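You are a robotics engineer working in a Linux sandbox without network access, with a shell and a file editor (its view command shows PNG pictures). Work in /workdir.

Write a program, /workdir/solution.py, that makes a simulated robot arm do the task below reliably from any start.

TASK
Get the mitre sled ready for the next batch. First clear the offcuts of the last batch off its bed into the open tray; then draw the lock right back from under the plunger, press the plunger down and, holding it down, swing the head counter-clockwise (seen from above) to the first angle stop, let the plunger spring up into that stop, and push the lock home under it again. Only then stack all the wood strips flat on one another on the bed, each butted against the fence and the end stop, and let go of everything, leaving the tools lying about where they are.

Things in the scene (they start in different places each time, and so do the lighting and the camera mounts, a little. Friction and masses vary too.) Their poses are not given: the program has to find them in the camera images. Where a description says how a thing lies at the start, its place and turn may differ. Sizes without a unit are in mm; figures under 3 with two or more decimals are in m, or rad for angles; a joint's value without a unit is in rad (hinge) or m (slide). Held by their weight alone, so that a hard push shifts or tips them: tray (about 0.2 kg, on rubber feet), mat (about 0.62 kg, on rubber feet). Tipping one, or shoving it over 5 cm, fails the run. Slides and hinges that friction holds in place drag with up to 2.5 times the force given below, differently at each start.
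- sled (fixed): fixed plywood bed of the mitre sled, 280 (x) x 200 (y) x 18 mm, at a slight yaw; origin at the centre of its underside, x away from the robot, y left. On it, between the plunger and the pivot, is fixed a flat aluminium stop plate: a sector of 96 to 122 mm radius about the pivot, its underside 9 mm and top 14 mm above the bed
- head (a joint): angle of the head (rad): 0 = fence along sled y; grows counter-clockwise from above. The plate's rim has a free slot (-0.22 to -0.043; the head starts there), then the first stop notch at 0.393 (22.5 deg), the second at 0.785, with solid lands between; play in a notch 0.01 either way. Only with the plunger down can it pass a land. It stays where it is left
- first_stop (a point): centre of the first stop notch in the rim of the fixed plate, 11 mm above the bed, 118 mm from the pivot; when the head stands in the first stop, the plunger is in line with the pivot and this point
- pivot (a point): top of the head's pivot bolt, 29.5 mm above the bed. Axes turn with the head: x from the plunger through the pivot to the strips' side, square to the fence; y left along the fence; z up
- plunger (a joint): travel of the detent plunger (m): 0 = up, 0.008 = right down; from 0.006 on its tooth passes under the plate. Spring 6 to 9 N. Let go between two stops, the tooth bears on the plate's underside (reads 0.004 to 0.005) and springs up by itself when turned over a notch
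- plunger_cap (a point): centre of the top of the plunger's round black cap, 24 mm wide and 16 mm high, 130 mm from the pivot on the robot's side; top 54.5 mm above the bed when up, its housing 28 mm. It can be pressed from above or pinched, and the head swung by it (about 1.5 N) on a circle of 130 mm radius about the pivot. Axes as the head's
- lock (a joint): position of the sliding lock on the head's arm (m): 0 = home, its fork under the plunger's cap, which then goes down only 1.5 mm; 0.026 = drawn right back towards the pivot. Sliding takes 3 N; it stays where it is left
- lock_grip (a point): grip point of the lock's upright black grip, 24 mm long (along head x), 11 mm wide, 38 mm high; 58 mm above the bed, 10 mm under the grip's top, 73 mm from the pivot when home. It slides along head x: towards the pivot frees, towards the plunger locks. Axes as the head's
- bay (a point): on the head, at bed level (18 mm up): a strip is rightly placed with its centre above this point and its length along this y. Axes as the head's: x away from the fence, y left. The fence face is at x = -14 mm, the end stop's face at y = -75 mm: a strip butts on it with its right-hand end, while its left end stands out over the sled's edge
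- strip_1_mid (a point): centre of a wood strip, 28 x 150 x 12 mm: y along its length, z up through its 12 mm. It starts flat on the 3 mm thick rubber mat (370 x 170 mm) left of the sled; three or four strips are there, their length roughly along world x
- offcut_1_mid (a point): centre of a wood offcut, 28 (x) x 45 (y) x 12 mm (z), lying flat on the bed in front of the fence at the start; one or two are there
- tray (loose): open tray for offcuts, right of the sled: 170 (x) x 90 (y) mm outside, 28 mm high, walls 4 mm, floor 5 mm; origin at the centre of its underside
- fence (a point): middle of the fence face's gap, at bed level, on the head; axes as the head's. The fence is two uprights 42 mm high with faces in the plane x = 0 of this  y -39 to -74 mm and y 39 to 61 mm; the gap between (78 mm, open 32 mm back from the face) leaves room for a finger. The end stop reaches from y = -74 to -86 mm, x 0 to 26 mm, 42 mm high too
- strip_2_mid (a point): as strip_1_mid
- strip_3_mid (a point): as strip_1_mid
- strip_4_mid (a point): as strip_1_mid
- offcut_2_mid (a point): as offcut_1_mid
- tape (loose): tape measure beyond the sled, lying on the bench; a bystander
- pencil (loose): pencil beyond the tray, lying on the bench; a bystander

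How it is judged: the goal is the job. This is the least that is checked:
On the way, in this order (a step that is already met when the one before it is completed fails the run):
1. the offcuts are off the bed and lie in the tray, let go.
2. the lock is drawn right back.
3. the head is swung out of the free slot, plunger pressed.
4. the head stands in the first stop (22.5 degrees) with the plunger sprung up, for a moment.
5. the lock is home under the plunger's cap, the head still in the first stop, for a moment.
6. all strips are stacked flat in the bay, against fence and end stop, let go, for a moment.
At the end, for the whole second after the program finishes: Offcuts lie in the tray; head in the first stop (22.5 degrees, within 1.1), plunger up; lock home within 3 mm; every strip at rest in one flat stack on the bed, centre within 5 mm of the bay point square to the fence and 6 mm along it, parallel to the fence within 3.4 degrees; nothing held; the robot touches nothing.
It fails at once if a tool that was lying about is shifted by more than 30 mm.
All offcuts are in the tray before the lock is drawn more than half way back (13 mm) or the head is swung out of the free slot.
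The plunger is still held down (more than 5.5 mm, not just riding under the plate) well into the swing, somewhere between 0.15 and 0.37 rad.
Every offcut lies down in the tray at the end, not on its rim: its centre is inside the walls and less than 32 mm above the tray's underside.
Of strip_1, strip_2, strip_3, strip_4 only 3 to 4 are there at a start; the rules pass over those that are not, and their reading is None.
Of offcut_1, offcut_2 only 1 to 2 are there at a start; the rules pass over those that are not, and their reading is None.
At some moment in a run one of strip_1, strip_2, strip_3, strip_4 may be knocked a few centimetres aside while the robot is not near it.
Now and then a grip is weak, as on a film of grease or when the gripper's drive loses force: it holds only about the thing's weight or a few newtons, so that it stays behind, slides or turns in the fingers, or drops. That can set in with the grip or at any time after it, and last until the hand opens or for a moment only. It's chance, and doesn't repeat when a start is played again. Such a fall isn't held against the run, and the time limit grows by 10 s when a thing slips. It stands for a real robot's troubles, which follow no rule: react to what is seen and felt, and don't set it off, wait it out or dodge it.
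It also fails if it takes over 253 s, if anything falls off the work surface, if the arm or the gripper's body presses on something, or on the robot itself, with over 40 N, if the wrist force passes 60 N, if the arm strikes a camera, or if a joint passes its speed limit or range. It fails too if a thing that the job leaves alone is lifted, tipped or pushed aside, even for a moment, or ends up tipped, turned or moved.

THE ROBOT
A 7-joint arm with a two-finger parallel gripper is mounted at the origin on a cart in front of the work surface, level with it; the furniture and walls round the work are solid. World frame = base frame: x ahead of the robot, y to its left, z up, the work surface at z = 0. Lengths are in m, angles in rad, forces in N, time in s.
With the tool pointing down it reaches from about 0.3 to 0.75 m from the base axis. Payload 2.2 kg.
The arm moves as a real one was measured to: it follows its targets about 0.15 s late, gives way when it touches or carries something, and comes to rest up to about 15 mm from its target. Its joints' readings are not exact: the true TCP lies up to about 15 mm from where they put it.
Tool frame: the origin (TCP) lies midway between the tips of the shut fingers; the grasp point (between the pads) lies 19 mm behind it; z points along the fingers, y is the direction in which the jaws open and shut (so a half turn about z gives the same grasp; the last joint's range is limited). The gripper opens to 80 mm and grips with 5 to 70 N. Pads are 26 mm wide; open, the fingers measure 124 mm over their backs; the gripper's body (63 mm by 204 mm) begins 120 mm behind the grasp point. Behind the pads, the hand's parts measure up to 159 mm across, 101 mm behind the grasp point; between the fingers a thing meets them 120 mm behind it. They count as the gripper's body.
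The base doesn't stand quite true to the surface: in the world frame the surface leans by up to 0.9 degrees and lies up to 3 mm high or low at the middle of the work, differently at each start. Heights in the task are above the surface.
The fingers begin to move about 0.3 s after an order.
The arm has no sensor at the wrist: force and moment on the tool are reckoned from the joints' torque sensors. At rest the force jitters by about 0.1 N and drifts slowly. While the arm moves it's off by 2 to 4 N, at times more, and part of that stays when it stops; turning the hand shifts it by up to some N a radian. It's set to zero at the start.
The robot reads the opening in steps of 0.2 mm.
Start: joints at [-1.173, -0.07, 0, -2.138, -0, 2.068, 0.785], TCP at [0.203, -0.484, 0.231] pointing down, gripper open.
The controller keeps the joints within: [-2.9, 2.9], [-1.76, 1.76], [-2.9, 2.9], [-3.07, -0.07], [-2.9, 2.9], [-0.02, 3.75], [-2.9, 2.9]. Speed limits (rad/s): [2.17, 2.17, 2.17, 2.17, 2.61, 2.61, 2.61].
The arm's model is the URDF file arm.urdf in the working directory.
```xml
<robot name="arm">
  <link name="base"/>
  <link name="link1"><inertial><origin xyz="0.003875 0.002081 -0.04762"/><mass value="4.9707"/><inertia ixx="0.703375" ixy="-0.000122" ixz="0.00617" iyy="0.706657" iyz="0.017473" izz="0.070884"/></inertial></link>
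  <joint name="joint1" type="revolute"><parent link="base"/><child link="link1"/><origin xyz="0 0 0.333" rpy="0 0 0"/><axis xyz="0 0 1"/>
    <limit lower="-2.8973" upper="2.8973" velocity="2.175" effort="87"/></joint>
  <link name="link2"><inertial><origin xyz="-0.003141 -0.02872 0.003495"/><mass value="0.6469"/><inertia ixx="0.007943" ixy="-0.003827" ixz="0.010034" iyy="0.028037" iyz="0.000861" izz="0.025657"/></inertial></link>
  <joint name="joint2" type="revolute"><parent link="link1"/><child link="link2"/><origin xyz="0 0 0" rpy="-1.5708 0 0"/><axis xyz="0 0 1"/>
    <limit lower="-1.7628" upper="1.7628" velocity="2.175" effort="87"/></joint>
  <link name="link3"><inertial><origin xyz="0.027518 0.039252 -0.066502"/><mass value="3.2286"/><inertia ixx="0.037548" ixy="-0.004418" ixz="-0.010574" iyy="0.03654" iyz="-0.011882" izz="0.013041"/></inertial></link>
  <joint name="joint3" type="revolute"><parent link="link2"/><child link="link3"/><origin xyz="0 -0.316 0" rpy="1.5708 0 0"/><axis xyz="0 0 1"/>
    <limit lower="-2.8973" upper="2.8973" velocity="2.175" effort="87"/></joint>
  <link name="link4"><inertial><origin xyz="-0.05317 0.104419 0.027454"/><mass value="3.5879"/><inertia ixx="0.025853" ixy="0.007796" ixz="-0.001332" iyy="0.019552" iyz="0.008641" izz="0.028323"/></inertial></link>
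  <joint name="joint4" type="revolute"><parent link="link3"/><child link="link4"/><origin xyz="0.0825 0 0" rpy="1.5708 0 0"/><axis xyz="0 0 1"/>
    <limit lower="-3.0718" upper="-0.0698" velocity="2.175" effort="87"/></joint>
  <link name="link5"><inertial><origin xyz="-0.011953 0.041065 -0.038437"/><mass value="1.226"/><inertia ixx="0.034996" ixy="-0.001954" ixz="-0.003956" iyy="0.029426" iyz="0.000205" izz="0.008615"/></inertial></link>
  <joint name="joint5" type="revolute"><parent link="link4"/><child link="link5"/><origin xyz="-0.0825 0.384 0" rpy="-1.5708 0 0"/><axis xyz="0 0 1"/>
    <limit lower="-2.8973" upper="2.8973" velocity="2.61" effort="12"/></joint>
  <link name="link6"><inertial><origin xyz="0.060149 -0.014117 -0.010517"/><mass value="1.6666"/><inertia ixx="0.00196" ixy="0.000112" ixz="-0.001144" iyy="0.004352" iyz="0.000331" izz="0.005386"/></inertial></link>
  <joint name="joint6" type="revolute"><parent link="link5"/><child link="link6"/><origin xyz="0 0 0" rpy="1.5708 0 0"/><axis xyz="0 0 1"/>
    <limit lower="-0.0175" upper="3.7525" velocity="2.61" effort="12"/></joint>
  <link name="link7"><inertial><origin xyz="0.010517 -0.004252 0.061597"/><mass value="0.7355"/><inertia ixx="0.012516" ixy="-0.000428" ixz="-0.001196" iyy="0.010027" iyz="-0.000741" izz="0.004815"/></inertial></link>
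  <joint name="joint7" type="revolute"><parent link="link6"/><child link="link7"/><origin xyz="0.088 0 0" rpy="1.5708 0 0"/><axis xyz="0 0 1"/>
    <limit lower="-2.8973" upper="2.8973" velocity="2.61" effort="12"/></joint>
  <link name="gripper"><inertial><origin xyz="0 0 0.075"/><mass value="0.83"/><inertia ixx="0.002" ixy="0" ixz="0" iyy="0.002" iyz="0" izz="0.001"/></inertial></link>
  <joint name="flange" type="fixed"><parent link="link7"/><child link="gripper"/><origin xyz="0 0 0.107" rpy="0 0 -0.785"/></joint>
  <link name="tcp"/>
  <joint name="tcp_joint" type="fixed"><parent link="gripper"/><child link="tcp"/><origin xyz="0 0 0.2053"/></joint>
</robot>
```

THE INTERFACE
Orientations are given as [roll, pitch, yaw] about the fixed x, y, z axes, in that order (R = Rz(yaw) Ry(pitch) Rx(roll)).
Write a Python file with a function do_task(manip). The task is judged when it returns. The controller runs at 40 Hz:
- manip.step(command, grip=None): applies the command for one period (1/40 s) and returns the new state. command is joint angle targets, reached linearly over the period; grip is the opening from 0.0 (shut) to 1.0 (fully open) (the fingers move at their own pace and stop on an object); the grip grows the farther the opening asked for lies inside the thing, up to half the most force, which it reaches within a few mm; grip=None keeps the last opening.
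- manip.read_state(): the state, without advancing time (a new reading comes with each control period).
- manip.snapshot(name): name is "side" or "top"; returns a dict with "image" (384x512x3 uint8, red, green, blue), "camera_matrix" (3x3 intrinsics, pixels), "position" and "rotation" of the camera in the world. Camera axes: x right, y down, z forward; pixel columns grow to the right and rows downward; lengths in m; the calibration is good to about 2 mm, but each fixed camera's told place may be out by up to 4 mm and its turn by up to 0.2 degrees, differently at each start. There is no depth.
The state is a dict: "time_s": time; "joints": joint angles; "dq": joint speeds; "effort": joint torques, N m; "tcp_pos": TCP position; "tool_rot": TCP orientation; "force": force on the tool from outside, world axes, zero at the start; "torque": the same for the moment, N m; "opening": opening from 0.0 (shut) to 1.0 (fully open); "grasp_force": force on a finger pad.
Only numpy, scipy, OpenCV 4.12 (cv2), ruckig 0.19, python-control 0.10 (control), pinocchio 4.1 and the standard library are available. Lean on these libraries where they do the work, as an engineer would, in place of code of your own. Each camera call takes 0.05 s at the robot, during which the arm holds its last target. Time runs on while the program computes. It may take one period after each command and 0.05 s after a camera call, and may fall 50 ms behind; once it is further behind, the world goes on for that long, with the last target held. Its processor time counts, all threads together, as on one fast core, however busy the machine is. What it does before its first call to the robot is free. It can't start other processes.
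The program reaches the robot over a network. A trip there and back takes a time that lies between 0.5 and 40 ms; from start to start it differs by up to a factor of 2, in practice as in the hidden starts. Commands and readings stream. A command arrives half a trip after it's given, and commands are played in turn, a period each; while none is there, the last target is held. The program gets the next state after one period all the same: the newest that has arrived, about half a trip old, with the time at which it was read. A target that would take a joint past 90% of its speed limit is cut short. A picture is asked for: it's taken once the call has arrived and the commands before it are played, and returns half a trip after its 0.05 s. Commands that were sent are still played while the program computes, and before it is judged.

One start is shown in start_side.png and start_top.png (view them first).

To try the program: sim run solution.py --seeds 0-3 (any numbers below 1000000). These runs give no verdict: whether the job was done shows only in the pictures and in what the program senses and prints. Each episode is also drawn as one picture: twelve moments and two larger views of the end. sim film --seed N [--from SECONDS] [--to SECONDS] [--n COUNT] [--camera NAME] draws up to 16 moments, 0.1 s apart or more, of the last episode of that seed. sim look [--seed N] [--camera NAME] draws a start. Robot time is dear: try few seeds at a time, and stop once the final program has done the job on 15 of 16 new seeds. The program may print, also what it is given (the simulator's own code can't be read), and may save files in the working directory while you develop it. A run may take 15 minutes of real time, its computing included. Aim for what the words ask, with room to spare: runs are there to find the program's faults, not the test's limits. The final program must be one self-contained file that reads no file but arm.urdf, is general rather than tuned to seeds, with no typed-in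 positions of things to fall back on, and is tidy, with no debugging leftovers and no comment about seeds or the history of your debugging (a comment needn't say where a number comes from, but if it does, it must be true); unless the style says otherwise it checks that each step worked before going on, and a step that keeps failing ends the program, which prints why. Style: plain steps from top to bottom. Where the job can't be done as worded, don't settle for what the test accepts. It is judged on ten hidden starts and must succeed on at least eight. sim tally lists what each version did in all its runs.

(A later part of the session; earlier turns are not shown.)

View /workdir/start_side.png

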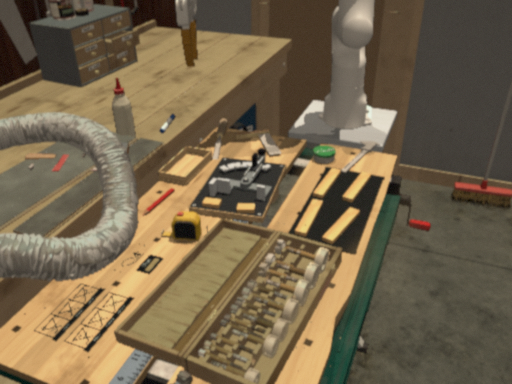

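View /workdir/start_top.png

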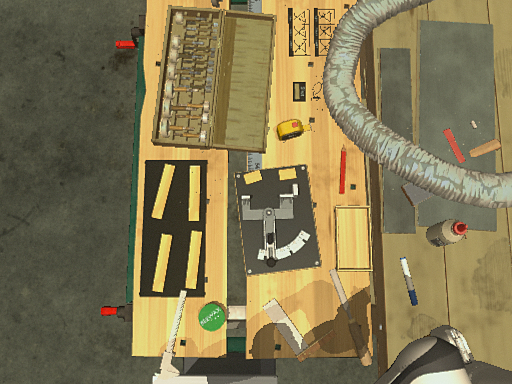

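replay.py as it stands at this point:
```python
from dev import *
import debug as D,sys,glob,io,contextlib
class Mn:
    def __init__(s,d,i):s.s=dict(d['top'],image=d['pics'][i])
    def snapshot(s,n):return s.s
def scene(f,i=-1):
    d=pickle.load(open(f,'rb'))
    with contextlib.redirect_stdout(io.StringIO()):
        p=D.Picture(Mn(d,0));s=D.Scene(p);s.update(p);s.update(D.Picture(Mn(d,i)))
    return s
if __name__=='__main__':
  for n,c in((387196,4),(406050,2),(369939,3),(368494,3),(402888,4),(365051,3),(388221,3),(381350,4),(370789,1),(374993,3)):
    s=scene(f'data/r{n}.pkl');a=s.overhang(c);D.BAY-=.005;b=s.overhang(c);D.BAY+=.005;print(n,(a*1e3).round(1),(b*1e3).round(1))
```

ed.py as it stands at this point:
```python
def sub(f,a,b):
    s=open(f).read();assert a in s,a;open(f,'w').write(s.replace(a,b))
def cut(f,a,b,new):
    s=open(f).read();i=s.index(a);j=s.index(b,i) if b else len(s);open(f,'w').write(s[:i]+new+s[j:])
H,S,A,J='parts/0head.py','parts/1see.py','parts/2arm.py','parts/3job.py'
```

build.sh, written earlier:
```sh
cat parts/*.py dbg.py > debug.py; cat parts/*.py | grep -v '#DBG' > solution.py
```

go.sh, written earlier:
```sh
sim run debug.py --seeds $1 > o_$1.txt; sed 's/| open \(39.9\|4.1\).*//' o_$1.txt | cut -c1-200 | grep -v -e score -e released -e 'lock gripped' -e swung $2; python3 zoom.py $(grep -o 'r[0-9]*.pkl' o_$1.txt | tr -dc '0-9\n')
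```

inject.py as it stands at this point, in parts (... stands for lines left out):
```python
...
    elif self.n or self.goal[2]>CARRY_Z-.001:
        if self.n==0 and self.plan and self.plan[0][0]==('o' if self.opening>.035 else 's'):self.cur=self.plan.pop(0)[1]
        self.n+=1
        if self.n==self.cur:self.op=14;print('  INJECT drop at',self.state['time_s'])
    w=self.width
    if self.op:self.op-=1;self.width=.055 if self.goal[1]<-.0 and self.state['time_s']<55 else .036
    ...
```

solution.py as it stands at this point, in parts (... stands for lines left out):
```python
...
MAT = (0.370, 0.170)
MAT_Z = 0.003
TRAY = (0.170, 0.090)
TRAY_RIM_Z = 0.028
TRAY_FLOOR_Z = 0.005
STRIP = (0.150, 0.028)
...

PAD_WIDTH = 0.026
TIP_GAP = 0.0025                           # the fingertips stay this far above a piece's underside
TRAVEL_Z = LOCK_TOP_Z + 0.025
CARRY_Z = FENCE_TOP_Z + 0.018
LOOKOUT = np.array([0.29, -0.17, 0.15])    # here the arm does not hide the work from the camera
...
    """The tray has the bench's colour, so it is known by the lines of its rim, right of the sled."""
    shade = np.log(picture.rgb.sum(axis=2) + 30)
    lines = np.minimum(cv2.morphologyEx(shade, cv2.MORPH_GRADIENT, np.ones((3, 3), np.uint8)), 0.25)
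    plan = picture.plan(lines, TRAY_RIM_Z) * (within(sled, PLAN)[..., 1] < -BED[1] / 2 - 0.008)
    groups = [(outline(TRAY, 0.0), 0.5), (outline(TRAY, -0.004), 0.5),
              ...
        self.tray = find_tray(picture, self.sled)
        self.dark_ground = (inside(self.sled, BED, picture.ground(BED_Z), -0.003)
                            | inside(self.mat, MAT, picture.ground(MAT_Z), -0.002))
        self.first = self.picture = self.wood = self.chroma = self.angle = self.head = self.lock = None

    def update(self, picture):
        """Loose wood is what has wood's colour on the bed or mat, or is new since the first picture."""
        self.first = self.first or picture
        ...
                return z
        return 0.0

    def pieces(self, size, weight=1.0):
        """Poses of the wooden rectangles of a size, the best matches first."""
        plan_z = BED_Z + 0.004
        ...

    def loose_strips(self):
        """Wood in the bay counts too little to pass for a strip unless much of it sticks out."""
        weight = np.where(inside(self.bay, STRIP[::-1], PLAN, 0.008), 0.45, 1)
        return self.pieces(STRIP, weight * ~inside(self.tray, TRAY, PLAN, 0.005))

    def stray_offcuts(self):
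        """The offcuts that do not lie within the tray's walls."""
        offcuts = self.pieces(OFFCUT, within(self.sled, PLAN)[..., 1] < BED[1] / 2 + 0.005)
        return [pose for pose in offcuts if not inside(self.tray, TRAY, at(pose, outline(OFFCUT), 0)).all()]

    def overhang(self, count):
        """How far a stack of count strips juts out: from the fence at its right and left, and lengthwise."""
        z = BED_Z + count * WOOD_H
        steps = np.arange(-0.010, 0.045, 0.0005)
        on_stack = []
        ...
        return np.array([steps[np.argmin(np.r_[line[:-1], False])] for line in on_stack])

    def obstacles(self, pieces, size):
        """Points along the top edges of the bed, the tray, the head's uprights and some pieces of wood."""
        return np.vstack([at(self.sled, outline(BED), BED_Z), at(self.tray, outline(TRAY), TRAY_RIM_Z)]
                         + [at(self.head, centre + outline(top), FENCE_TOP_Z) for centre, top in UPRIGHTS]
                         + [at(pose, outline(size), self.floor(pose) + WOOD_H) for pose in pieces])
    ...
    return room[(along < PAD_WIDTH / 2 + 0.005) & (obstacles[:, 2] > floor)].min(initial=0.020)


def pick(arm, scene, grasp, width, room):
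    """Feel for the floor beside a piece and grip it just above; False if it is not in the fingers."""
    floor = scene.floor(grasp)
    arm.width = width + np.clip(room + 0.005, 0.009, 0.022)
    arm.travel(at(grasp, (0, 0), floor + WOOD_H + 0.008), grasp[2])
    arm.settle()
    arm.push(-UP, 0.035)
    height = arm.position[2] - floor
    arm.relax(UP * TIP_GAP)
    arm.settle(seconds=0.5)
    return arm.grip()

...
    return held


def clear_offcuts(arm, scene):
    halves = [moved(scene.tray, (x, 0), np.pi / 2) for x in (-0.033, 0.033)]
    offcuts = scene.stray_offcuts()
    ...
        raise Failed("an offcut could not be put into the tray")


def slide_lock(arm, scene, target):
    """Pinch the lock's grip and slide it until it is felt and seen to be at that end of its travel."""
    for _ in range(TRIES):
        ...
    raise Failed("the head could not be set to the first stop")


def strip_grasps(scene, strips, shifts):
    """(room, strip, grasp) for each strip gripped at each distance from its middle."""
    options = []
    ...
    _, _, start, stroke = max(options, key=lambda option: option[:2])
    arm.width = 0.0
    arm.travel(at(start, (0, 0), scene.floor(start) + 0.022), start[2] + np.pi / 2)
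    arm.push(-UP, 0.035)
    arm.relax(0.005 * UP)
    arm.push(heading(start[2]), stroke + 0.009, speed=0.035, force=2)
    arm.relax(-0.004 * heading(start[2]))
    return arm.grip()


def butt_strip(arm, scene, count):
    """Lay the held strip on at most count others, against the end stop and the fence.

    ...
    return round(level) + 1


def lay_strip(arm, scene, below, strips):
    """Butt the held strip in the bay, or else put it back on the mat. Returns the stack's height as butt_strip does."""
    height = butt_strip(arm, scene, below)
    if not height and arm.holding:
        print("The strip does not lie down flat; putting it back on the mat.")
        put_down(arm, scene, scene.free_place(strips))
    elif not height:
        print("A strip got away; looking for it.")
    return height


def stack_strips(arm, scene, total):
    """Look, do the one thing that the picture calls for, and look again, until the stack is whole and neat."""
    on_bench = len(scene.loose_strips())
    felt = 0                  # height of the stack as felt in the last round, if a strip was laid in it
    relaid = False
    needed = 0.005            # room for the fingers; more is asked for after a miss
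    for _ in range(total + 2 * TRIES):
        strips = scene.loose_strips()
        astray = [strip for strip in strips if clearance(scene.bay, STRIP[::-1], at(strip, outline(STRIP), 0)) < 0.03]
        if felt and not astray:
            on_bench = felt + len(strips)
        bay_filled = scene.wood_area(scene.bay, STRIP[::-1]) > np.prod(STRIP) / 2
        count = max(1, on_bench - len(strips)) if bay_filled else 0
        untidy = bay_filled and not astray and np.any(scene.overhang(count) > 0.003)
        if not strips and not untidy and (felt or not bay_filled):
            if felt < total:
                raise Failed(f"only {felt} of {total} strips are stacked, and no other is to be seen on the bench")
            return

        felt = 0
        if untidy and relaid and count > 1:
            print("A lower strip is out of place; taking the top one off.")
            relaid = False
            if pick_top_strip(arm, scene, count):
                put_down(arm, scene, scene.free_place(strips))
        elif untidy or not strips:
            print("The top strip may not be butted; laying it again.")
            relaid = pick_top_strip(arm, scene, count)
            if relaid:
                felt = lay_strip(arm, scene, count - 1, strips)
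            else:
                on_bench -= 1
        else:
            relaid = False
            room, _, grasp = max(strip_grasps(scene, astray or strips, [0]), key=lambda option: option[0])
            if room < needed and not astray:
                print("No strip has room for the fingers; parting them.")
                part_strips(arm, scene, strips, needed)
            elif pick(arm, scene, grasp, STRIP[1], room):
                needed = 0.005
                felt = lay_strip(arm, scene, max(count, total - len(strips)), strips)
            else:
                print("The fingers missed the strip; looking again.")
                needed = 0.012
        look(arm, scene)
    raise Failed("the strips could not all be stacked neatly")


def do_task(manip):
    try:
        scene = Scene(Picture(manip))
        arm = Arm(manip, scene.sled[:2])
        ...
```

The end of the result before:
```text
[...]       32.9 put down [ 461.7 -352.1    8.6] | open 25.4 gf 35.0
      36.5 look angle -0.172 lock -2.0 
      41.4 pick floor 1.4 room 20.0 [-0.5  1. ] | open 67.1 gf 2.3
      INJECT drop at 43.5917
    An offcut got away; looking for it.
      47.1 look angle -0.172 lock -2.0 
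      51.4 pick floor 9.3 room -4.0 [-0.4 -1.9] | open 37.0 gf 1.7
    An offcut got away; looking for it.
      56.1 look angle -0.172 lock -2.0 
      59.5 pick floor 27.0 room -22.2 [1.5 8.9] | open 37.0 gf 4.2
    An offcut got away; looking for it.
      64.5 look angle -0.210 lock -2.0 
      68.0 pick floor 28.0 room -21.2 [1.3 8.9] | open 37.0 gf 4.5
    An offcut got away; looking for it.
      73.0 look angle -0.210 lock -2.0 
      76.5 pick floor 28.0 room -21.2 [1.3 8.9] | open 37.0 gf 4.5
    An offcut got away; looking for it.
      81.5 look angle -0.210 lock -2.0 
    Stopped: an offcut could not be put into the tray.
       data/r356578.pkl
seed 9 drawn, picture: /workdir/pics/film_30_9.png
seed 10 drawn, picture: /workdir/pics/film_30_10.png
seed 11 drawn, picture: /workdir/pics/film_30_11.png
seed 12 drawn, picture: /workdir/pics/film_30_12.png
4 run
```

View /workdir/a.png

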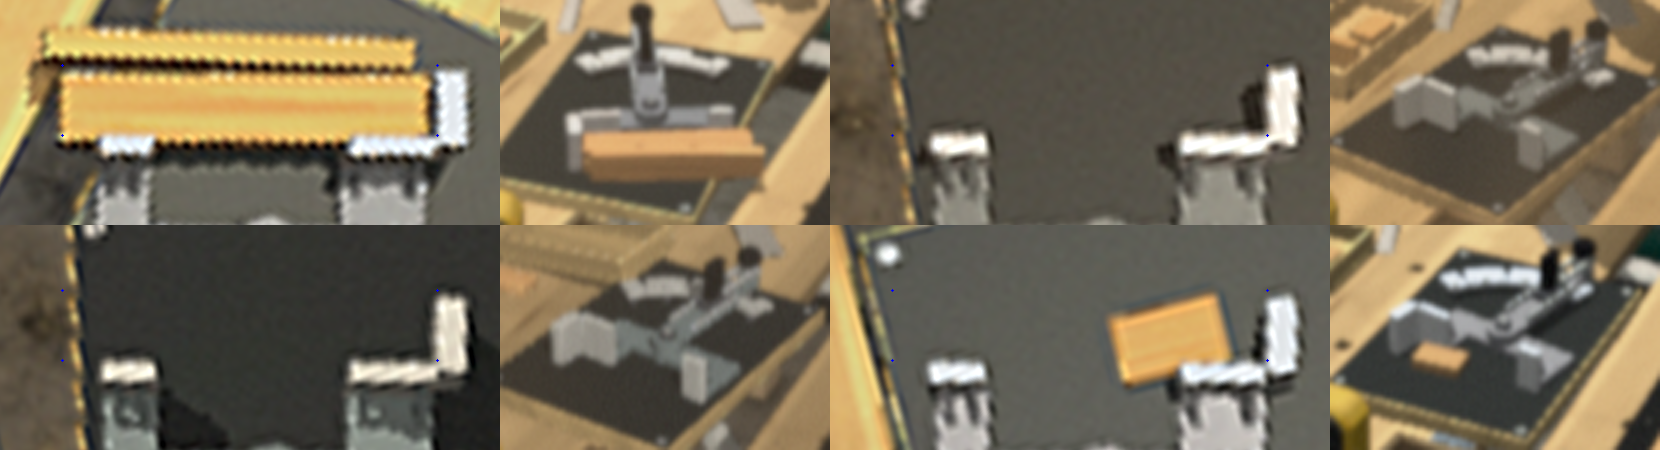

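```bash
cd /workdir; mkdir -p keep; cp data/r{391359,358737,356578,374993}.pkl keep/; python3 -c "
from replay import *
o=[]
for n,ix in((391359,(1,2,3)),(358737,(1,2,3)),(356578,(0,1,2))):
    d=pickle.load(open(f'data/r{n}.pkl','rb'))
    o.append(np.hstack([ortho(d['top'],d['pics'][i].astype(np.float32),.02,x0=.39,x1=.75,y0=-.45,y1=-.04,res=.0007) for i in ix]))
save('a.png',np.vstack(o))"; awk '/^seed 10: /,0' o_9-12.txt | grep -e pieces -e 'grip |' -e ^seed | cut -c1-220
```

View /workdir/a.png

```text
seed 10: ran (95.16 s, 2.84 s of it while the program computed)
       pieces [(0.99, [0.4354, 0.0647, 0.0712]), (0.98, [0.439, 0.1544, 0.2154]), (0.98, [0.624, 0.1633, 0.078]), (0.99, [0.6292, 0.0867, 0.1529])]
       pieces [(0.99, [0.6698, -0.2075, 1.4769]), (0.99, [0.6816, -0.1159, 1.4671])]
      29.4 grip | open 44.6 gf 0.5
       pieces [(0.8, [0.5637, -0.2898, 0.8037]), (0.99, [0.6816, -0.1159, 1.469])]
      45.1 grip | open 40.9 gf 35.0
       pieces [(0.98, [0.4685, -0.3562, -0.0732]), (0.81, [0.5638, -0.2904, 0.8157])]
      59.3 grip | open 9.1 gf 35.0
       pieces [(0.95, [0.4688, -0.3585, -0.0586]), (0.75, [0.5279, -0.3542, -1.4537]), (0.67, [0.541, -0.4032, -0.464]), (0.68, [0.4864, -0.3996, 0.2968]), (0.65, [0.5476, -0.3157, 0.2452]), (0.63, [0.4309, -0.3947, -0.0
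      72.0 grip | open 0.4 gf 0.0
       pieces [(0.94, [0.4688, -0.3585, -0.0589]), (0.74, [0.5277, -0.3582, -1.5076]), (0.7, [0.5654, -0.399, 0.3446]), (0.68, [0.5471, -0.3161, 0.2565]), (0.65, [0.4886, -0.4035, 0.4809]), (0.64, [0.4308, -0.3947, -0.06
      81.1 grip | open 0.4 gf 0.0
       pieces [(0.95, [0.4687, -0.3585, -0.059]), (0.75, [0.528, -0.3589, -1.4923]), (0.69, [0.5629, -0.3952, -0.0048]), (0.69, [0.5474, -0.3158, 0.2433]), (0.66, [0.4966, -0.4033, -0.4119]), (0.64, [0.4308, -0.3947, -0.
      89.7 grip | open 0.4 gf 0.0
       pieces [(0.95, [0.4688, -0.3585, -0.0586]), (0.74, [0.5292, -0.3586, 1.4558]), (0.7, [0.5647, -0.4, 0.2658]), (0.69, [0.5471, -0.316, 0.2563]), (0.64, [0.4308, -0.3946, -0.0552]), (0.63, [0.4887, -0.4036, 0.4898])
seed 11: ran (82.19 s, 6.68 s of it while the program computed)
       pieces [(0.99, [0.4752, 0.1264, -0.0163]), (0.99, [0.6017, 0.1707, 0.0177]), (0.99, [0.6196, 0.0624, -0.0578])]
       pieces [(0.99, [0.6613, -0.1279, -1.4426])]
      29.7 grip | open 42.2 gf 35.0
       pieces [(0.91, [0.5577, -0.298, 0.0858])]
      42.3 grip | open 29.1 gf 34.9
       pieces [(0.9, [0.4532, -0.228, -0.0737]), (0.91, [0.4062, -0.2238, -0.1229]), (0.9, [0.5763, -0.3248, -0.0125]), (0.91, [0.5852, -0.3605, 1.5878]), (0.9, [0.5352, -0.3249, 0.074]), (0.91, [0.4867, -0.326, -0.0124]
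      57.2 grip | open 2.3 gf 38.8
       pieces [(0.9, [0.5761, -0.3245, 0.0076]), (0.9, [0.5275, -0.3252, 0.0667]), (0.9, [0.5855, -0.362, 1.6072]), (0.9, [0.4613, -0.2511, -1.6692]), (0.9, [0.4865, -0.3254, -0.0297]), (0.89, [0.3543, -0.3795, -1.6848])
      66.0 grip | open 1.9 gf 35.0
       pieces [(0.9, [0.5762, -0.3248, -0.0135]), (0.9, [0.5364, -0.3249, 0.0747]), (0.9, [0.483, -0.325, -0.0177]), (0.9, [0.5854, -0.3597, 1.5748]), (0.9, [0.3531, -0.3871, 0.009]), (0.93, [0.3555, -0.3532, 0.0553]), (
      75.8 grip | open 0.4 gf 0.0
       pieces [(0.9, [0.5763, -0.3249, -0.015]), (0.9, [0.5295, -0.3249, 0.0861]), (0.9, [0.4833, -0.3252, -0.0239]), (0.9, [0.5856, -0.3601, 1.6147]), (0.88, [0.3531, -0.3871, 0.0174]), (0.91, [0.3556, -0.3564, -0.1157]
seed 12: ran (83.31 s, 1.43 s of it while the program computed)
       pieces [(0.99, [0.4452, 0.0885, -0.0002]), (0.99, [0.4444, 0.1577, -0.03]), (0.99, [0.6276, 0.0812, 0.0377])]
       pieces [(0.99, [0.6556, -0.1575, 1.3777]), (0.98, [0.6607, -0.0819, -1.1622])]
      29.2 grip | open 25.4 gf 35.0
       pieces [(0.94, [0.4634, -0.3537, 1.5123]), (0.98, [0.6607, -0.0819, -1.163])]
      42.7 grip | open 42.2 gf 34.9
       pieces [(0.95, [0.4634, -0.3536, 1.5107]), (1.0, [0.6273, -0.1467, 1.587])]
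      52.6 grip | open 0.4 gf 1.2
       pieces [(0.94, [0.4635, -0.3536, 1.5242]), (0.98, [0.6091, -0.1467, -1.5028])]
      61.2 grip | open 0.4 gf 0.0
       pieces [(0.96, [0.4635, -0.3536, 1.5115]), (0.99, [0.6085, -0.1471, -1.5439])]
      69.7 grip | open 0.4 gf 0.0
       pieces [(0.96, [0.463, -0.3535, -1.5879]), (0.99, [0.6085, -0.1471, -1.5438])]
      78.2 grip | open 0.4 gf 0.0
       pieces [(0.94, [0.4631, -0.3535, 1.5523]), (0.99, [0.6085, -0.1471, -1.5438])]
seed 9 drawn, picture: /workdir/pics/film_30_9.png
seed 10 drawn, picture: /workdir/pics/film_30_10.png
seed 11 drawn, picture: /workdir/pics/film_30_11.png
seed 12 drawn, picture: /workdir/pics/film_30_12.png
```

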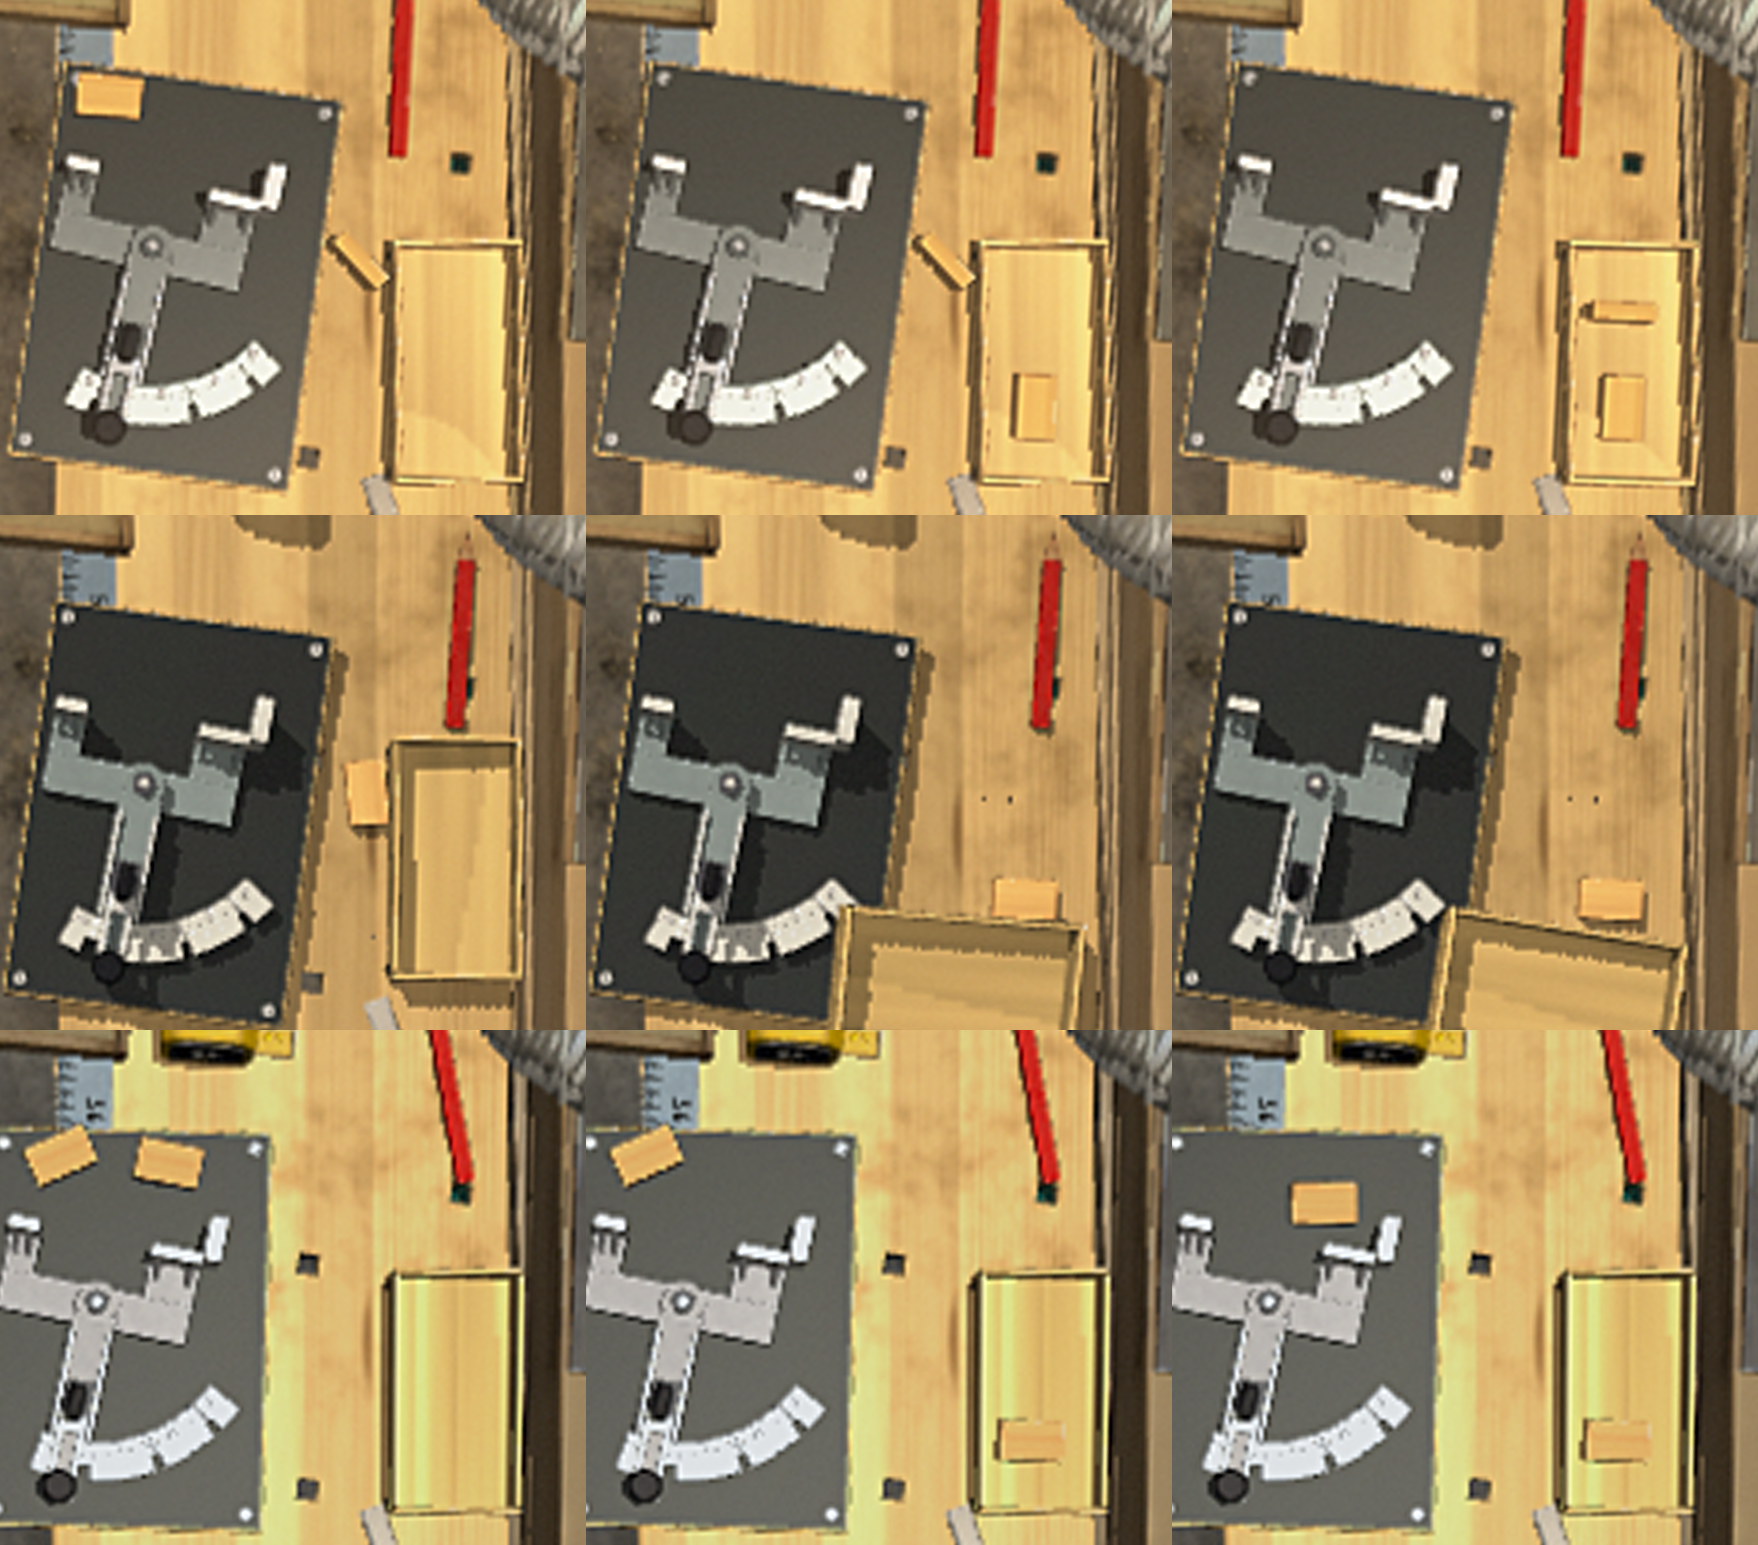

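```bash
cd /workdir; python3 - <<'E'
from ed import *
cut(S,'    def stray_offcuts','    def overhang','''    def stray_offcuts(self):
        """The offcuts that lie outside the tray."""
        off_the_mat = within(self.sled, PLAN)[..., 1] < BED[1] / 2 + 0.005
        return self.pieces(OFFCUT, off_the_mat & ~inside(self.tray, TRAY, PLAN, 0.002))

''')
sub(S,'''        self.first = self.picture = self.wood = self.chroma = self.angle = self.head = self.lock = None
''','''        self.first = self.picture = self.wood = self.chroma = self.angle = self.head = self.lock = None
        self.stacked = 0
''')
cut(S,'    def floor','    def pieces','''    @property
    def stack(self):
        """The pose of a rightly placed strip."""
        return moved(self.bay, (0, 0), -np.pi / 2)

    @property
    def stack_z(self):
        return BED_Z + self.stacked * WOOD_H

    def floor(self, pose):
        """Height of what a piece at this pose lies on."""
        for base, size, z in ((self.stack, STRIP, self.stack_z), (self.sled, BED, BED_Z),
                              (self.mat, MAT, MAT_Z), (self.tray, TRAY, TRAY_FLOOR_Z)):
            if inside(base, size, pose):
                return z
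        return 0.0

''')
sub(S,'inside(self.bay, STRIP[::-1], PLAN, 0.008)','inside(self.stack, STRIP, PLAN, 0.008)')
sub(S,'def overhang(self, count)','def overhang(self)')
sub(S,'How far a stack of count strips juts','How far the stack juts')
sub(S,'z = BED_Z + count * WOOD_H','z = self.stack_z')
sub(S,'''of the bed, the tray, the head's uprights and some pieces of wood."""
        return np.vstack([at(self.sled, outline(BED), BED_Z), at(self.tray, outline(TRAY), TRAY_RIM_Z)]''','''of the bed, tray, stack and uprights, and of some pieces of wood."""
        return np.vstack([at(self.sled, outline(BED), BED_Z), at(self.tray, outline(TRAY), TRAY_RIM_Z),
                          at(self.stack, outline(STRIP), self.stack_z)]''')
sub(J,'''def pick(arm, scene, grasp, width, room):''','''def pick(arm, grasp, floor, width, room):''')
sub(J,'''    floor = scene.floor(grasp)
''','')
sub(J,'''    arm.push(-UP, 0.035)
    height = arm.position[2] - floor
''','''    if arm.push(-UP, 0.032):
        height = arm.position[2] - floor  #DBG
        floor = arm.position[2]
    else: height = -1  #DBG
''')
sub(J,'    arm.relax(UP * TIP_GAP)\n','    arm.relax(UP * (floor + TIP_GAP - arm.position[2]))\n')
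cut(J,'def clear_offcuts','def slide_lock','''def offcut_grasp(scene, offcuts):
    """The roomiest way to grip one of the offcuts, as arguments for pick; centred grasps are preferred."""
    options = []
    for offcut in offcuts:
        floor = scene.floor(offcut)
        obstacles = scene.obstacles(without(offcuts, offcut), OFFCUT)
        for turn, width in ((np.pi / 2, OFFCUT[0]), (0, OFFCUT[1])):
            for shift in (0, 0.006, -0.006, 0.012, -0.012):
                grasp = moved(moved(offcut, (0, 0), turn), (shift, 0))
                room = room_for_fingers(grasp, width, floor, obstacles)
                options.append((room - abs(shift) / 2, (grasp, floor, width, room)))
    merit, best = max(options, key=lambda option: option[0])
    if merit < -0.008:
        raise Failed("an offcut lies where the fingers cannot get at it")
    return best


def clear_offcuts(arm, scene):
    halves = [moved(scene.tray, (x, 0), np.pi / 2) for x in (-0.033, 0.033)]
    offcuts = scene.stray_offcuts()
    missing = len(offcuts)
    for _ in range(len(offcuts) + TRIES):
        if not offcuts:
            raise Failed("an offcut is nowhere to be seen")
        place = min(halves, key=lambda half: scene.wood_area(half, (0.06, 0.06)))
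        area = scene.wood_area(scene.tray, TRAY_FLOOR)
        delivered = pick(arm, *offcut_grasp(scene, offcuts)) and put_down(arm, scene, place)
        look(arm, scene)
        offcuts = scene.stray_offcuts()
        if not delivered:
            print("An offcut got away; looking for it.")
            delivered = len(offcuts) < missing and scene.wood_area(scene.tray, TRAY_FLOOR) > area + np.prod(OFFCUT) / 5
        missing = max(missing - delivered, sum(inside(scene.sled, BED, offcut) for offcut in offcuts))
        if not missing:
            return
        offcuts = offcuts[:missing]
    raise Failed("an offcut could not be put into the tray")


''')
sub(H,'TRAY_RIM_Z','TRAY_FLOOR = (0.162, 0.082)\nTRAY_RIM_Z')
sub(H,'def wrap(','def without(poses, pose):\n    return [other for other in poses if other is not pose]\n\n\ndef wrap(')
cut(J,'def strip_grasps','def butt_strip','''def strip_grasp(scene, wanted, strips, shifts):
    """The roomiest (room, strip, grasp) on the wanted strips, gripped at one of some distances from the middle."""
    options = []
    for strip in wanted:
        obstacles = scene.obstacles(without(strips, strip), STRIP)
        for shift in shifts:
            grasp = moved(strip, (shift, 0))
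            room = room_for_fingers(grasp, STRIP[1], scene.floor(strip), obstacles)
            options.append((room - abs(shift) / 10, (room, strip, grasp)))
    return max(options, key=lambda option: option[0])[1]


def put_on_mat(arm, scene, strips, grip_offset=(0, 0)):
    """Lay the held strip on the mat, clear of some others; if it stands on edge, tip it over."""
    place = scene.free_place(strips)
    on_edge = arm.opening < ON_EDGE_OPENING
    if put_down(arm, scene, moved(place, grip_offset)) and on_edge:
        inwards = -1 if within(scene.mat, place)[1] > 0 else 1
        arm.move(at(place, grip_offset, MAT_Z + 0.020))
        arm.jaws(MAX_OPENING)
        arm.move(arm.goal + 0.055 * inwards * heading(place[2] + np.pi / 2), speed=0.04)


def stagger_strips(arm, scene, wanted, strips):
    """Push a strip that lies alongside another lengthwise, so that its end stands out."""
    options = []
    for strip in wanted:
        others = without(strips, strip)
        neighbour = min(others + [scene.stack], key=lambda other: np.linalg.norm(other[:2] - strip[:2]))
        for pose in (strip, moved(strip, (0, 0), np.pi)):
            ahead, aside = within(pose, neighbour)
            stroke = np.clip(0.040 + ahead, 0.02, 0.07)
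            start = moved(pose, (-STRIP[0] / 2 - 0.015, -0.003 * np.sign(aside)))
            free = clearance(start, (0.016, PAD_WIDTH), scene.obstacles(others, STRIP)) > 0
            off_centre = np.linalg.norm(within(scene.mat, moved(pose, (stroke, 0))))
            options.append(((free, -off_centre), (start, scene.floor(strip), stroke)))
    start, floor, stroke = max(options, key=lambda option: option[0])[1]
    arm.width = 0.0
    arm.travel(at(start, (0, 0), floor + 0.020), start[2] + np.pi / 2)
    if arm.push(-UP, 0.032):
        floor = arm.position[2]
    arm.relax(UP * (floor + 0.005 - arm.position[2]))
    arm.push(heading(start[2]), stroke + 0.009, speed=0.035, force=2)
    arm.relax(-0.004 * heading(start[2]))


def part_strips(arm, scene, wanted, strips, needed):
    """Make room round a hemmed-in strip: move it by a free end, or else first push an end free."""
    shifts = [side * shift for shift in (0.03, 0.045, 0.06, 0.07) for side in (1, -1)]
    room, strip, grasp = strip_grasp(scene, wanted, strips, shifts)
    if room < needed:
        stagger_strips(arm, scene, wanted, strips)
    elif pick(arm, grasp, scene.floor(strip), STRIP[1], room):
        put_on_mat(arm, scene, without(strips, strip), -within(np.r_[grasp[:2], arm.yaw], strip))


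def pick_top_strip(arm, scene):
    right, left, end = scene.overhang()
    middle = ((right + left) / 2, np.clip(end, 0, 0.02))
    arm.width = STRIP[1] + 0.022
    arm.travel(at(scene.bay, middle, scene.stack_z - WOOD_H + TIP_GAP), scene.stack[2] + (right - left) / 0.080)
    arm.settle()
    return arm.grip()


''')
cut(J,'def lay_strip','def do_task','''def lay_strip(arm, scene, below, strips):
    """Butt the held strip in the bay, or else put it back on the mat. Returns what butt_strip does."""
    height = butt_strip(arm, scene, below) if arm.opening > ON_EDGE_OPENING else 0
    if not height and arm.holding:
        print("The strip does not lie down flat; putting it back on the mat.")
        put_on_mat(arm, scene, strips)
    elif not height:
        print("A strip got away; looking for it.")
    return height


def stack_strips(arm, scene, total):
    """Look, do the one thing that the picture calls for, and look again, until the stack is whole and neat."""
    on_bench = len(scene.loose_strips())
    felt = 0                  # height of the stack as felt in the last round, if a strip was laid in it
    relaid = False
    needed = FINGER_ROOM
    for _ in range(total + 3 * TRIES):
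        strips = scene.loose_strips()
        astray = [strip for strip in strips if clearance(scene.stack, STRIP, at(strip, outline(STRIP), 0)) < 0.03]
        if felt and not astray:
            on_bench = felt + len(strips)
        bay_filled = scene.wood_area(scene.stack, STRIP) > np.prod(STRIP) / 2
        scene.stacked = max(0 if astray else 1, on_bench - len(strips)) if bay_filled else 0
        untidy = bay_filled and not astray and np.any(scene.overhang() > 0.003)
        dbg(arm, 'count %d felt %d overhang' % (scene.stacked, felt), scene.overhang())  #DBG
        if not strips and not untidy and (felt or not bay_filled):
            if felt < total:
                raise Failed(f"only {felt} of {total} strips are stacked, and no other is to be seen on the bench")
            return

        felt = 0
        if untidy and relaid and scene.stacked > 1:
            print("A lower strip is out of place; taking the top one off.")
            relaid = False
            if pick_top_strip(arm, scene):
                put_on_mat(arm, scene, strips)
        elif untidy or not strips:
            print("The top strip may not be butted; laying it again.")
            relaid = pick_top_strip(arm, scene)
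            if relaid:
                felt = lay_strip(arm, scene, scene.stacked - 1, strips)
            else:
                on_bench -= 1
        else:
            relaid = False
            room, strip, grasp = strip_grasp(scene, astray or strips, strips, [0])
            if room < needed:
                print("No strip has room for the fingers; parting them.")
                part_strips(arm, scene, astray or strips, strips, needed)
            elif pick(arm, grasp, scene.floor(strip), STRIP[1], room):
                needed = FINGER_ROOM
                felt = lay_strip(arm, scene, max(scene.stacked, total - len(strips)), without(strips, strip))
            else:
                print("The fingers missed the strip; looking again.")
                needed = 2.5 * FINGER_ROOM
        look(arm, scene)
    raise Failed("the strips could not all be stacked neatly")


''')
sub(H,'TRAVEL_Z =','''FINGER_ROOM = 0.005                        # least free space behind the fingers for gripping a strip
ON_EDGE_OPENING = 0.015                    # a strip that feels thinner than this is held on edge
TRAVEL_Z =''')
sub('inject.py','self.op=14','self.op=24')
E
sh build.sh; cat inject.py >> debug.py; sh go.sh 9-12 "-e look.angle -e fence"; sh build.sh
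```

View /workdir/a.png

```text
seed 9: ran (162.28 s, 2.08 s of it while the program computed)
  peaks (forces smoothed over 0.04 s; joint_speed as a share of its limit): {'wrist_N': 21.74, 'joint_speed': 0.69}
  printed:
    PLAN [('o', 11), ('s', -1), ('s', 14), ('s', -1), ('s', 55)]
      27.2 pick floor 0.5 room 20.0 [-0.3  0.6] | open 67.1 gf 3.2
      INJECT drop at 29.3917
      32.5 put down [ 489.3 -351.9    4.9] | open 0.4 gf 3.5
    An offcut got away; looking for it.
      41.0 pick floor -0.0 room 20.0 [0.1 1. ] | open 67.1 gf 3.0
      46.2 put down [ 489.4 -352.2    6.7] | open 42.4 gf 34.9
      62.6 pressed 8.8 
      69.5 risen 9.5 
      80.8 count 0 felt 0 overhang [ 43.5  44.5 -10. ] 
      85.2 pick floor 0.1 room 20.0 [0.5 0.4] | open 50.0 gf 3.2
      90.7 landed -0.08 [8.7 9.9] | open 25.4 gf 34.9
      96.8 count 1 felt 1 overhang [ 0.  0. -1.] 
      100.8 pick floor -0.1 room 20.0 [ 0.1 -0.2] | open 50.0 gf 4.4
    A strip got away; looking for it.
      105.0 count 1 felt 0 overhang [ 0.  0. -1.] 
      110.0 pick floor -0.8 room 20.0 [1.4 0.6] | open 50.0 gf 3.6
      INJECT drop at 112.225
      115.2 landed 0.72 [8.5 9.6] | open 0.4 gf 3.3
    A strip got away; looking for it.
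      118.0 count 1 felt 0 overhang [0.  0.5 1.5] 
      122.2 pick floor -1.2 room 20.0 [-0.5 -0.2] | open 50.0 gf 3.6
      127.4 landed 0.64 [8.6 9.7] | open 24.0 gf 37.9
      133.5 count 2 felt 2 overhang [ 1.   0.5 -0.5] 
      137.9 pick floor -0.7 room 20.0 [0.5 0.5] | open 50.0 gf 3.1
      INJECT drop at 141.425
      142.6 landed 2.65 [9.3 9.2] | open 14.0 gf 5.4
    A strip got away; looking for it.
      145.2 count 2 felt 0 overhang [1.5 1.  0. ] 
      150.2 pick floor -0.7 room 6.2 [-1.  -0.3] | open 39.1 gf 2.9
      154.4 landed 1.84 [ 8.3 10. ] | open 24.2 gf 35.0
      160.2 count 3 felt 3 overhang [-0.5  0.  -0.5] 
    The sled is ready.
       data/r374993.pkl
seed 10: stopped at 253.01 s: out of time (253.01 s, 2.96 s of it while the program computed)
  peaks (forces smoothed over 0.04 s; joint_speed as a share of its limit): {'wrist_N': 21.87, 'joint_speed': 0.76}
  printed:
    PLAN [('o', 10), ('s', -1), ('s', 12), ('s', -1), ('s', 48)]
      27.8 pick floor -0.2 room 20.0 [ 1.1 -0.7] | open 67.1 gf 2.2
      INJECT drop at 29.8417
      33.0 put down [ 463.  -354.5    3.4] | open 0.4 gf 3.7
    An offcut got away; looking for it.
      41.6 pick floor 0.3 room 20.0 [ 1.2 -0.6] | open 67.1 gf 2.3
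      46.8 put down [ 463.9 -355.1    6. ] | open 42.2 gf 35.0
      55.5 pick floor -0.9 room 17.7 [-1.7  0.2] | open 50.0 gf 2.4
      60.5 put down [ 529.5 -356.6    5.6] | open 25.4 gf 34.9
      76.8 pressed 8.2 
      83.2 risen 5.0 
      87.2 rocked True 398.0 [-129.3    8.6] | open 36.2 gf 7.8
      89.8 cap rose 4.4 
      100.8 count 0 felt 0 overhang [ 42.5  44.5 -10. ] 
      106.0 pick floor 2.3 room 20.0 [-0.8 -0.2] | open 50.0 gf 4.4
      INJECT drop at 108.2
      111.7 landed -0.22 [9.  9.4] | open 0.4 gf 4.2
    A strip got away; looking for it.
      114.7 count 0 felt 0 overhang [42.5 44.5 -4. ] 
      119.0 pick floor 0.9 room 17.3 [ 0.2 -0. ] | open 50.0 gf 3.6
      124.8 landed -0.15 [9.  9.9] | open 25.4 gf 35.0
      131.1 count 1 felt 1 overhang [ 0.5  0.5 -0.5] 
      135.8 pick floor 1.9 room 20.0 [-1.1  0.2] | open 50.0 gf 2.8
      INJECT drop at 139.2
      141.6 landed 0.79 [9.  9.6] | open 0.4 gf 3.3
    A strip got away; looking for it.
      144.4 count 1 felt 0 overhang [31.  31.   0.5] 
    No strip has room for the fingers; parting them.
      149.8 pick floor -1000.0 room 20.0 [ 0.1 -0.1] | open 50.0 gf 0.0
      154.6 put down [380.   62.8   8.1] | open 23.4 gf 35.0
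      158.1 count 1 felt 0 overhang [5.  4.  0.5] 
    The top strip may not be butted; laying it again.
      165.7 landed -0.04 [ 7.9 10. ] | open 25.4 gf 34.9
      171.8 count 1 felt 1 overhang [ 0.5  0.5 -1. ] 
      176.7 pick floor 1.7 room 20.0 [-0.1 -0. ] | open 50.0 gf 4.0
      182.1 landed 0.86 [9.1 9.4] | open 25.4 gf 34.9
      188.3 count 2 felt 2 overhang [ 0.5  0.  -0.5] 
      192.7 pick floor 2.9 room 20.0 [ 0.3 -0.2] | open 50.0 gf 3.6
      197.7 landed 1.93 [8.6 9.8] | open 25.4 gf 34.9
      203.7 count 3 felt 3 overhang [ 0.5  0.5 -1. ] 
      208.5 pick floor 2.5 room 20.0 [-1.2 -0.2] | open 50.0 gf 2.9
      213.3 landed 2.93 [ 8.  10.2] | open 25.4 gf 34.9
      219.2 count 4 felt 4 overhang [ 0.5  0.5 -1. ] 
      223.8 pick floor 0.4 room 20.0 [-0.9  0. ] | open 50.0 gf 4.7
    The fingers missed the strip; looking again.
      228.8 count 4 felt 0 overhang [ 0.5  0.5 -1. ] 
      233.4 pick floor 0.4 room 20.0 [-0.5  0.7] | open 50.0 gf 4.9
    The fingers missed the strip; looking again.
      238.4 count 4 felt 0 overhang [ 0.5  0.5 -1. ] 
      242.2 pick floor 0.3 room 20.0 [ 0.9 -0.6] | open 50.0 gf 4.5
    The fingers missed the strip; looking again.
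      247.2 count 4 felt 0 overhang [ 0.5  0.5 -1. ] 
      251.8 pick floor 0.4 room 20.0 [-0.9  0.2] | open 50.0 gf 4.9
seed 11: ran (169.95 s, 2.19 s of it while the program computed)
  peaks (forces smoothed over 0.04 s; joint_speed as a share of its limit): {'wrist_N': 21.9, 'joint_speed': 0.7}
  printed:
    PLAN [('o', 18), ('s', -1), ('s', 17), ('s', -1), ('s', 38)]
      28.2 pick floor 1.0 room 20.0 [-0.1  0.3] | open 67.1 gf 2.9
      INJECT drop at 30.5583
      33.5 put down [ 477.4 -352.9    5.8] | open 0.4 gf 3.8
    An offcut got away; looking for it.
      41.0 pick floor 1.2 room -1.5 [-0.  -0.7] | open 54.1 gf 3.2
      45.7 put down [ 477.4 -353.1    7.5] | open 41.7 gf 35.0
      61.9 pressed 9.7 
      68.0 risen 9.4 
      79.1 count 0 felt 0 overhang [ 32.   44.5 -10. ] 
      83.6 pick floor -0.8 room 20.0 [ 0.4 -0.1] | open 50.0 gf 3.1
      89.1 landed -0.10 [8.4 9.9] | open 25.4 gf 34.9
      95.2 count 1 felt 1 overhang [-0.5  0.  -1. ] 
    No strip has room for the fingers; parting them.
      99.7 pick floor -1.4 room 20.0 [-0.2 -0.1] | open 50.0 gf 2.9
      INJECT drop at 102.1583
      105.0 put down [473.5  57.4   1.3] | open 0.4 gf 5.0
      108.7 count 1 felt 0 overhang [-0.5  0.  -1. ] 
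      112.9 pick floor -1.6 room 20.0 [-1.1 -0.2] | open 50.0 gf 4.1
      118.1 landed 0.93 [9.3 9.7] | open 25.4 gf 34.9
      124.2 count 2 felt 2 overhang [-0.5  0.  -1. ] 
      128.5 pick floor -1.7 room 20.0 [-0.7  0.2] | open 50.0 gf 3.4
      INJECT drop at 131.525
      133.1 landed 2.78 [ 7.9 10.2] | open 0.4 gf 3.6
    A strip got away; looking for it.
      135.7 count 2 felt 0 overhang [13.5 15.5 -0.5] 
    No strip has room for the fingers; parting them.
      144.2 count 2 felt 0 overhang [12.5 18.   1. ] 
    No strip has room for the fingers; parting them.
      152.9 count 2 felt 0 overhang [ 0.  0. -1.] 
      157.9 pick floor 0.2 room 11.3 [-0.6 -0.9] | open 44.2 gf 3.0
      161.9 landed 1.93 [8.5 9.8] | open 25.4 gf 34.9
      167.8 count 3 felt 3 overhang [-0.5 -0.5 -1. ] 
    The sled is ready.
       data/r358737.pkl
seed 12: ran (187.51 s, 2.1 s of it while the program computed)
  peaks (forces smoothed over 0.04 s; joint_speed as a share of its limit): {'wrist_N': 22.04, 'joint_speed': 0.68}
  printed:
    PLAN [('o', 18), ('s', -1), ('s', 17), ('s', -1), ('s', 38)]
      27.5 pick floor 1.5 room 20.0 [0.8 1.8] | open 50.0 gf 2.1
      32.6 put down [ 461.6 -352.2    8.6] | open 25.4 gf 35.0
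      40.7 pick floor 1.3 room 20.0 [-0.5  0.2] | open 67.1 gf 2.3
      INJECT drop at 43.1583
      46.3 put down [ 527.7 -351.8    6.6] | open 0.4 gf 3.4
    An offcut got away; looking for it.
      54.8 pick floor 1.6 room 20.0 [ 1.2 -0.8] | open 67.1 gf 2.5
      59.6 put down [ 527.8 -351.6    9.9] | open 41.9 gf 35.0
      76.3 pressed 10.0 
      82.2 risen 5.2 
      85.8 rocked False 396.0 [-129.6   12. ] | open 36.0 gf 1.1
      89.9 rocked True 396.0 [-128.8   -8.6] | open 36.2 gf 7.6
      92.6 cap rose 4.2 
      103.5 count 0 felt 0 overhang [ 43.5  36.  -10. ] 
      108.6 pick floor -0.9 room 20.0 [-0.8 -0.1] | open 50.0 gf 3.2
      114.2 landed -0.09 [8.4 9.8] | open 25.4 gf 34.9
      120.4 count 1 felt 1 overhang [-0.5 -0.5 -0.5] 
      125.0 pick floor -3.0 room 20.0 [0.4 0.3] | open 50.0 gf 4.4
      INJECT drop at 127.4333
      130.4 landed 0.77 [9.2 9.5] | open 0.4 gf 3.8
    A strip got away; looking for it.
      133.2 count 1 felt 0 overhang [0.  0.5 5. ] 
      138.5 pick floor -1.7 room 20.0 [-0.7  0. ] | open 50.0 gf 3.6
      143.9 landed 0.74 [8.6 9.8] | open 25.6 gf 37.2
      150.0 count 2 felt 2 overhang [-0.5  0.5 -1. ] 
      154.7 pick floor -2.2 room 20.0 [-1.1 -0.4] | open 50.0 gf 4.1
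      INJECT drop at 157.6167
      159.2 landed 2.77 [ 8.  10.4] | open 0.4 gf 3.6
    A strip got away; looking for it.
      161.9 count 2 felt 0 overhang [15.5 16.5  2. ] 
    No strip has room for the fingers; parting them.
      170.5 count 2 felt 0 overhang [ 1.  2. -1.] 
      175.4 pick floor -0.4 room 15.9 [-0.9 -1.3] | open 49.0 gf 2.6
      179.4 landed 1.89 [ 8.6 10. ] | open 25.4 gf 34.9
      185.4 count 3 felt 3 overhang [-0.5 -0.5 -1. ] 
    The sled is ready.
       data/r356578.pkl
seed 9 drawn, picture: /workdir/pics/film_34_9.png
seed 10 drawn, picture: /workdir/pics/film_34_10.png
seed 11 drawn, picture: /workdir/pics/film_34_11.png
seed 12 drawn, picture: /workdir/pics/film_34_12.png
4 run
```

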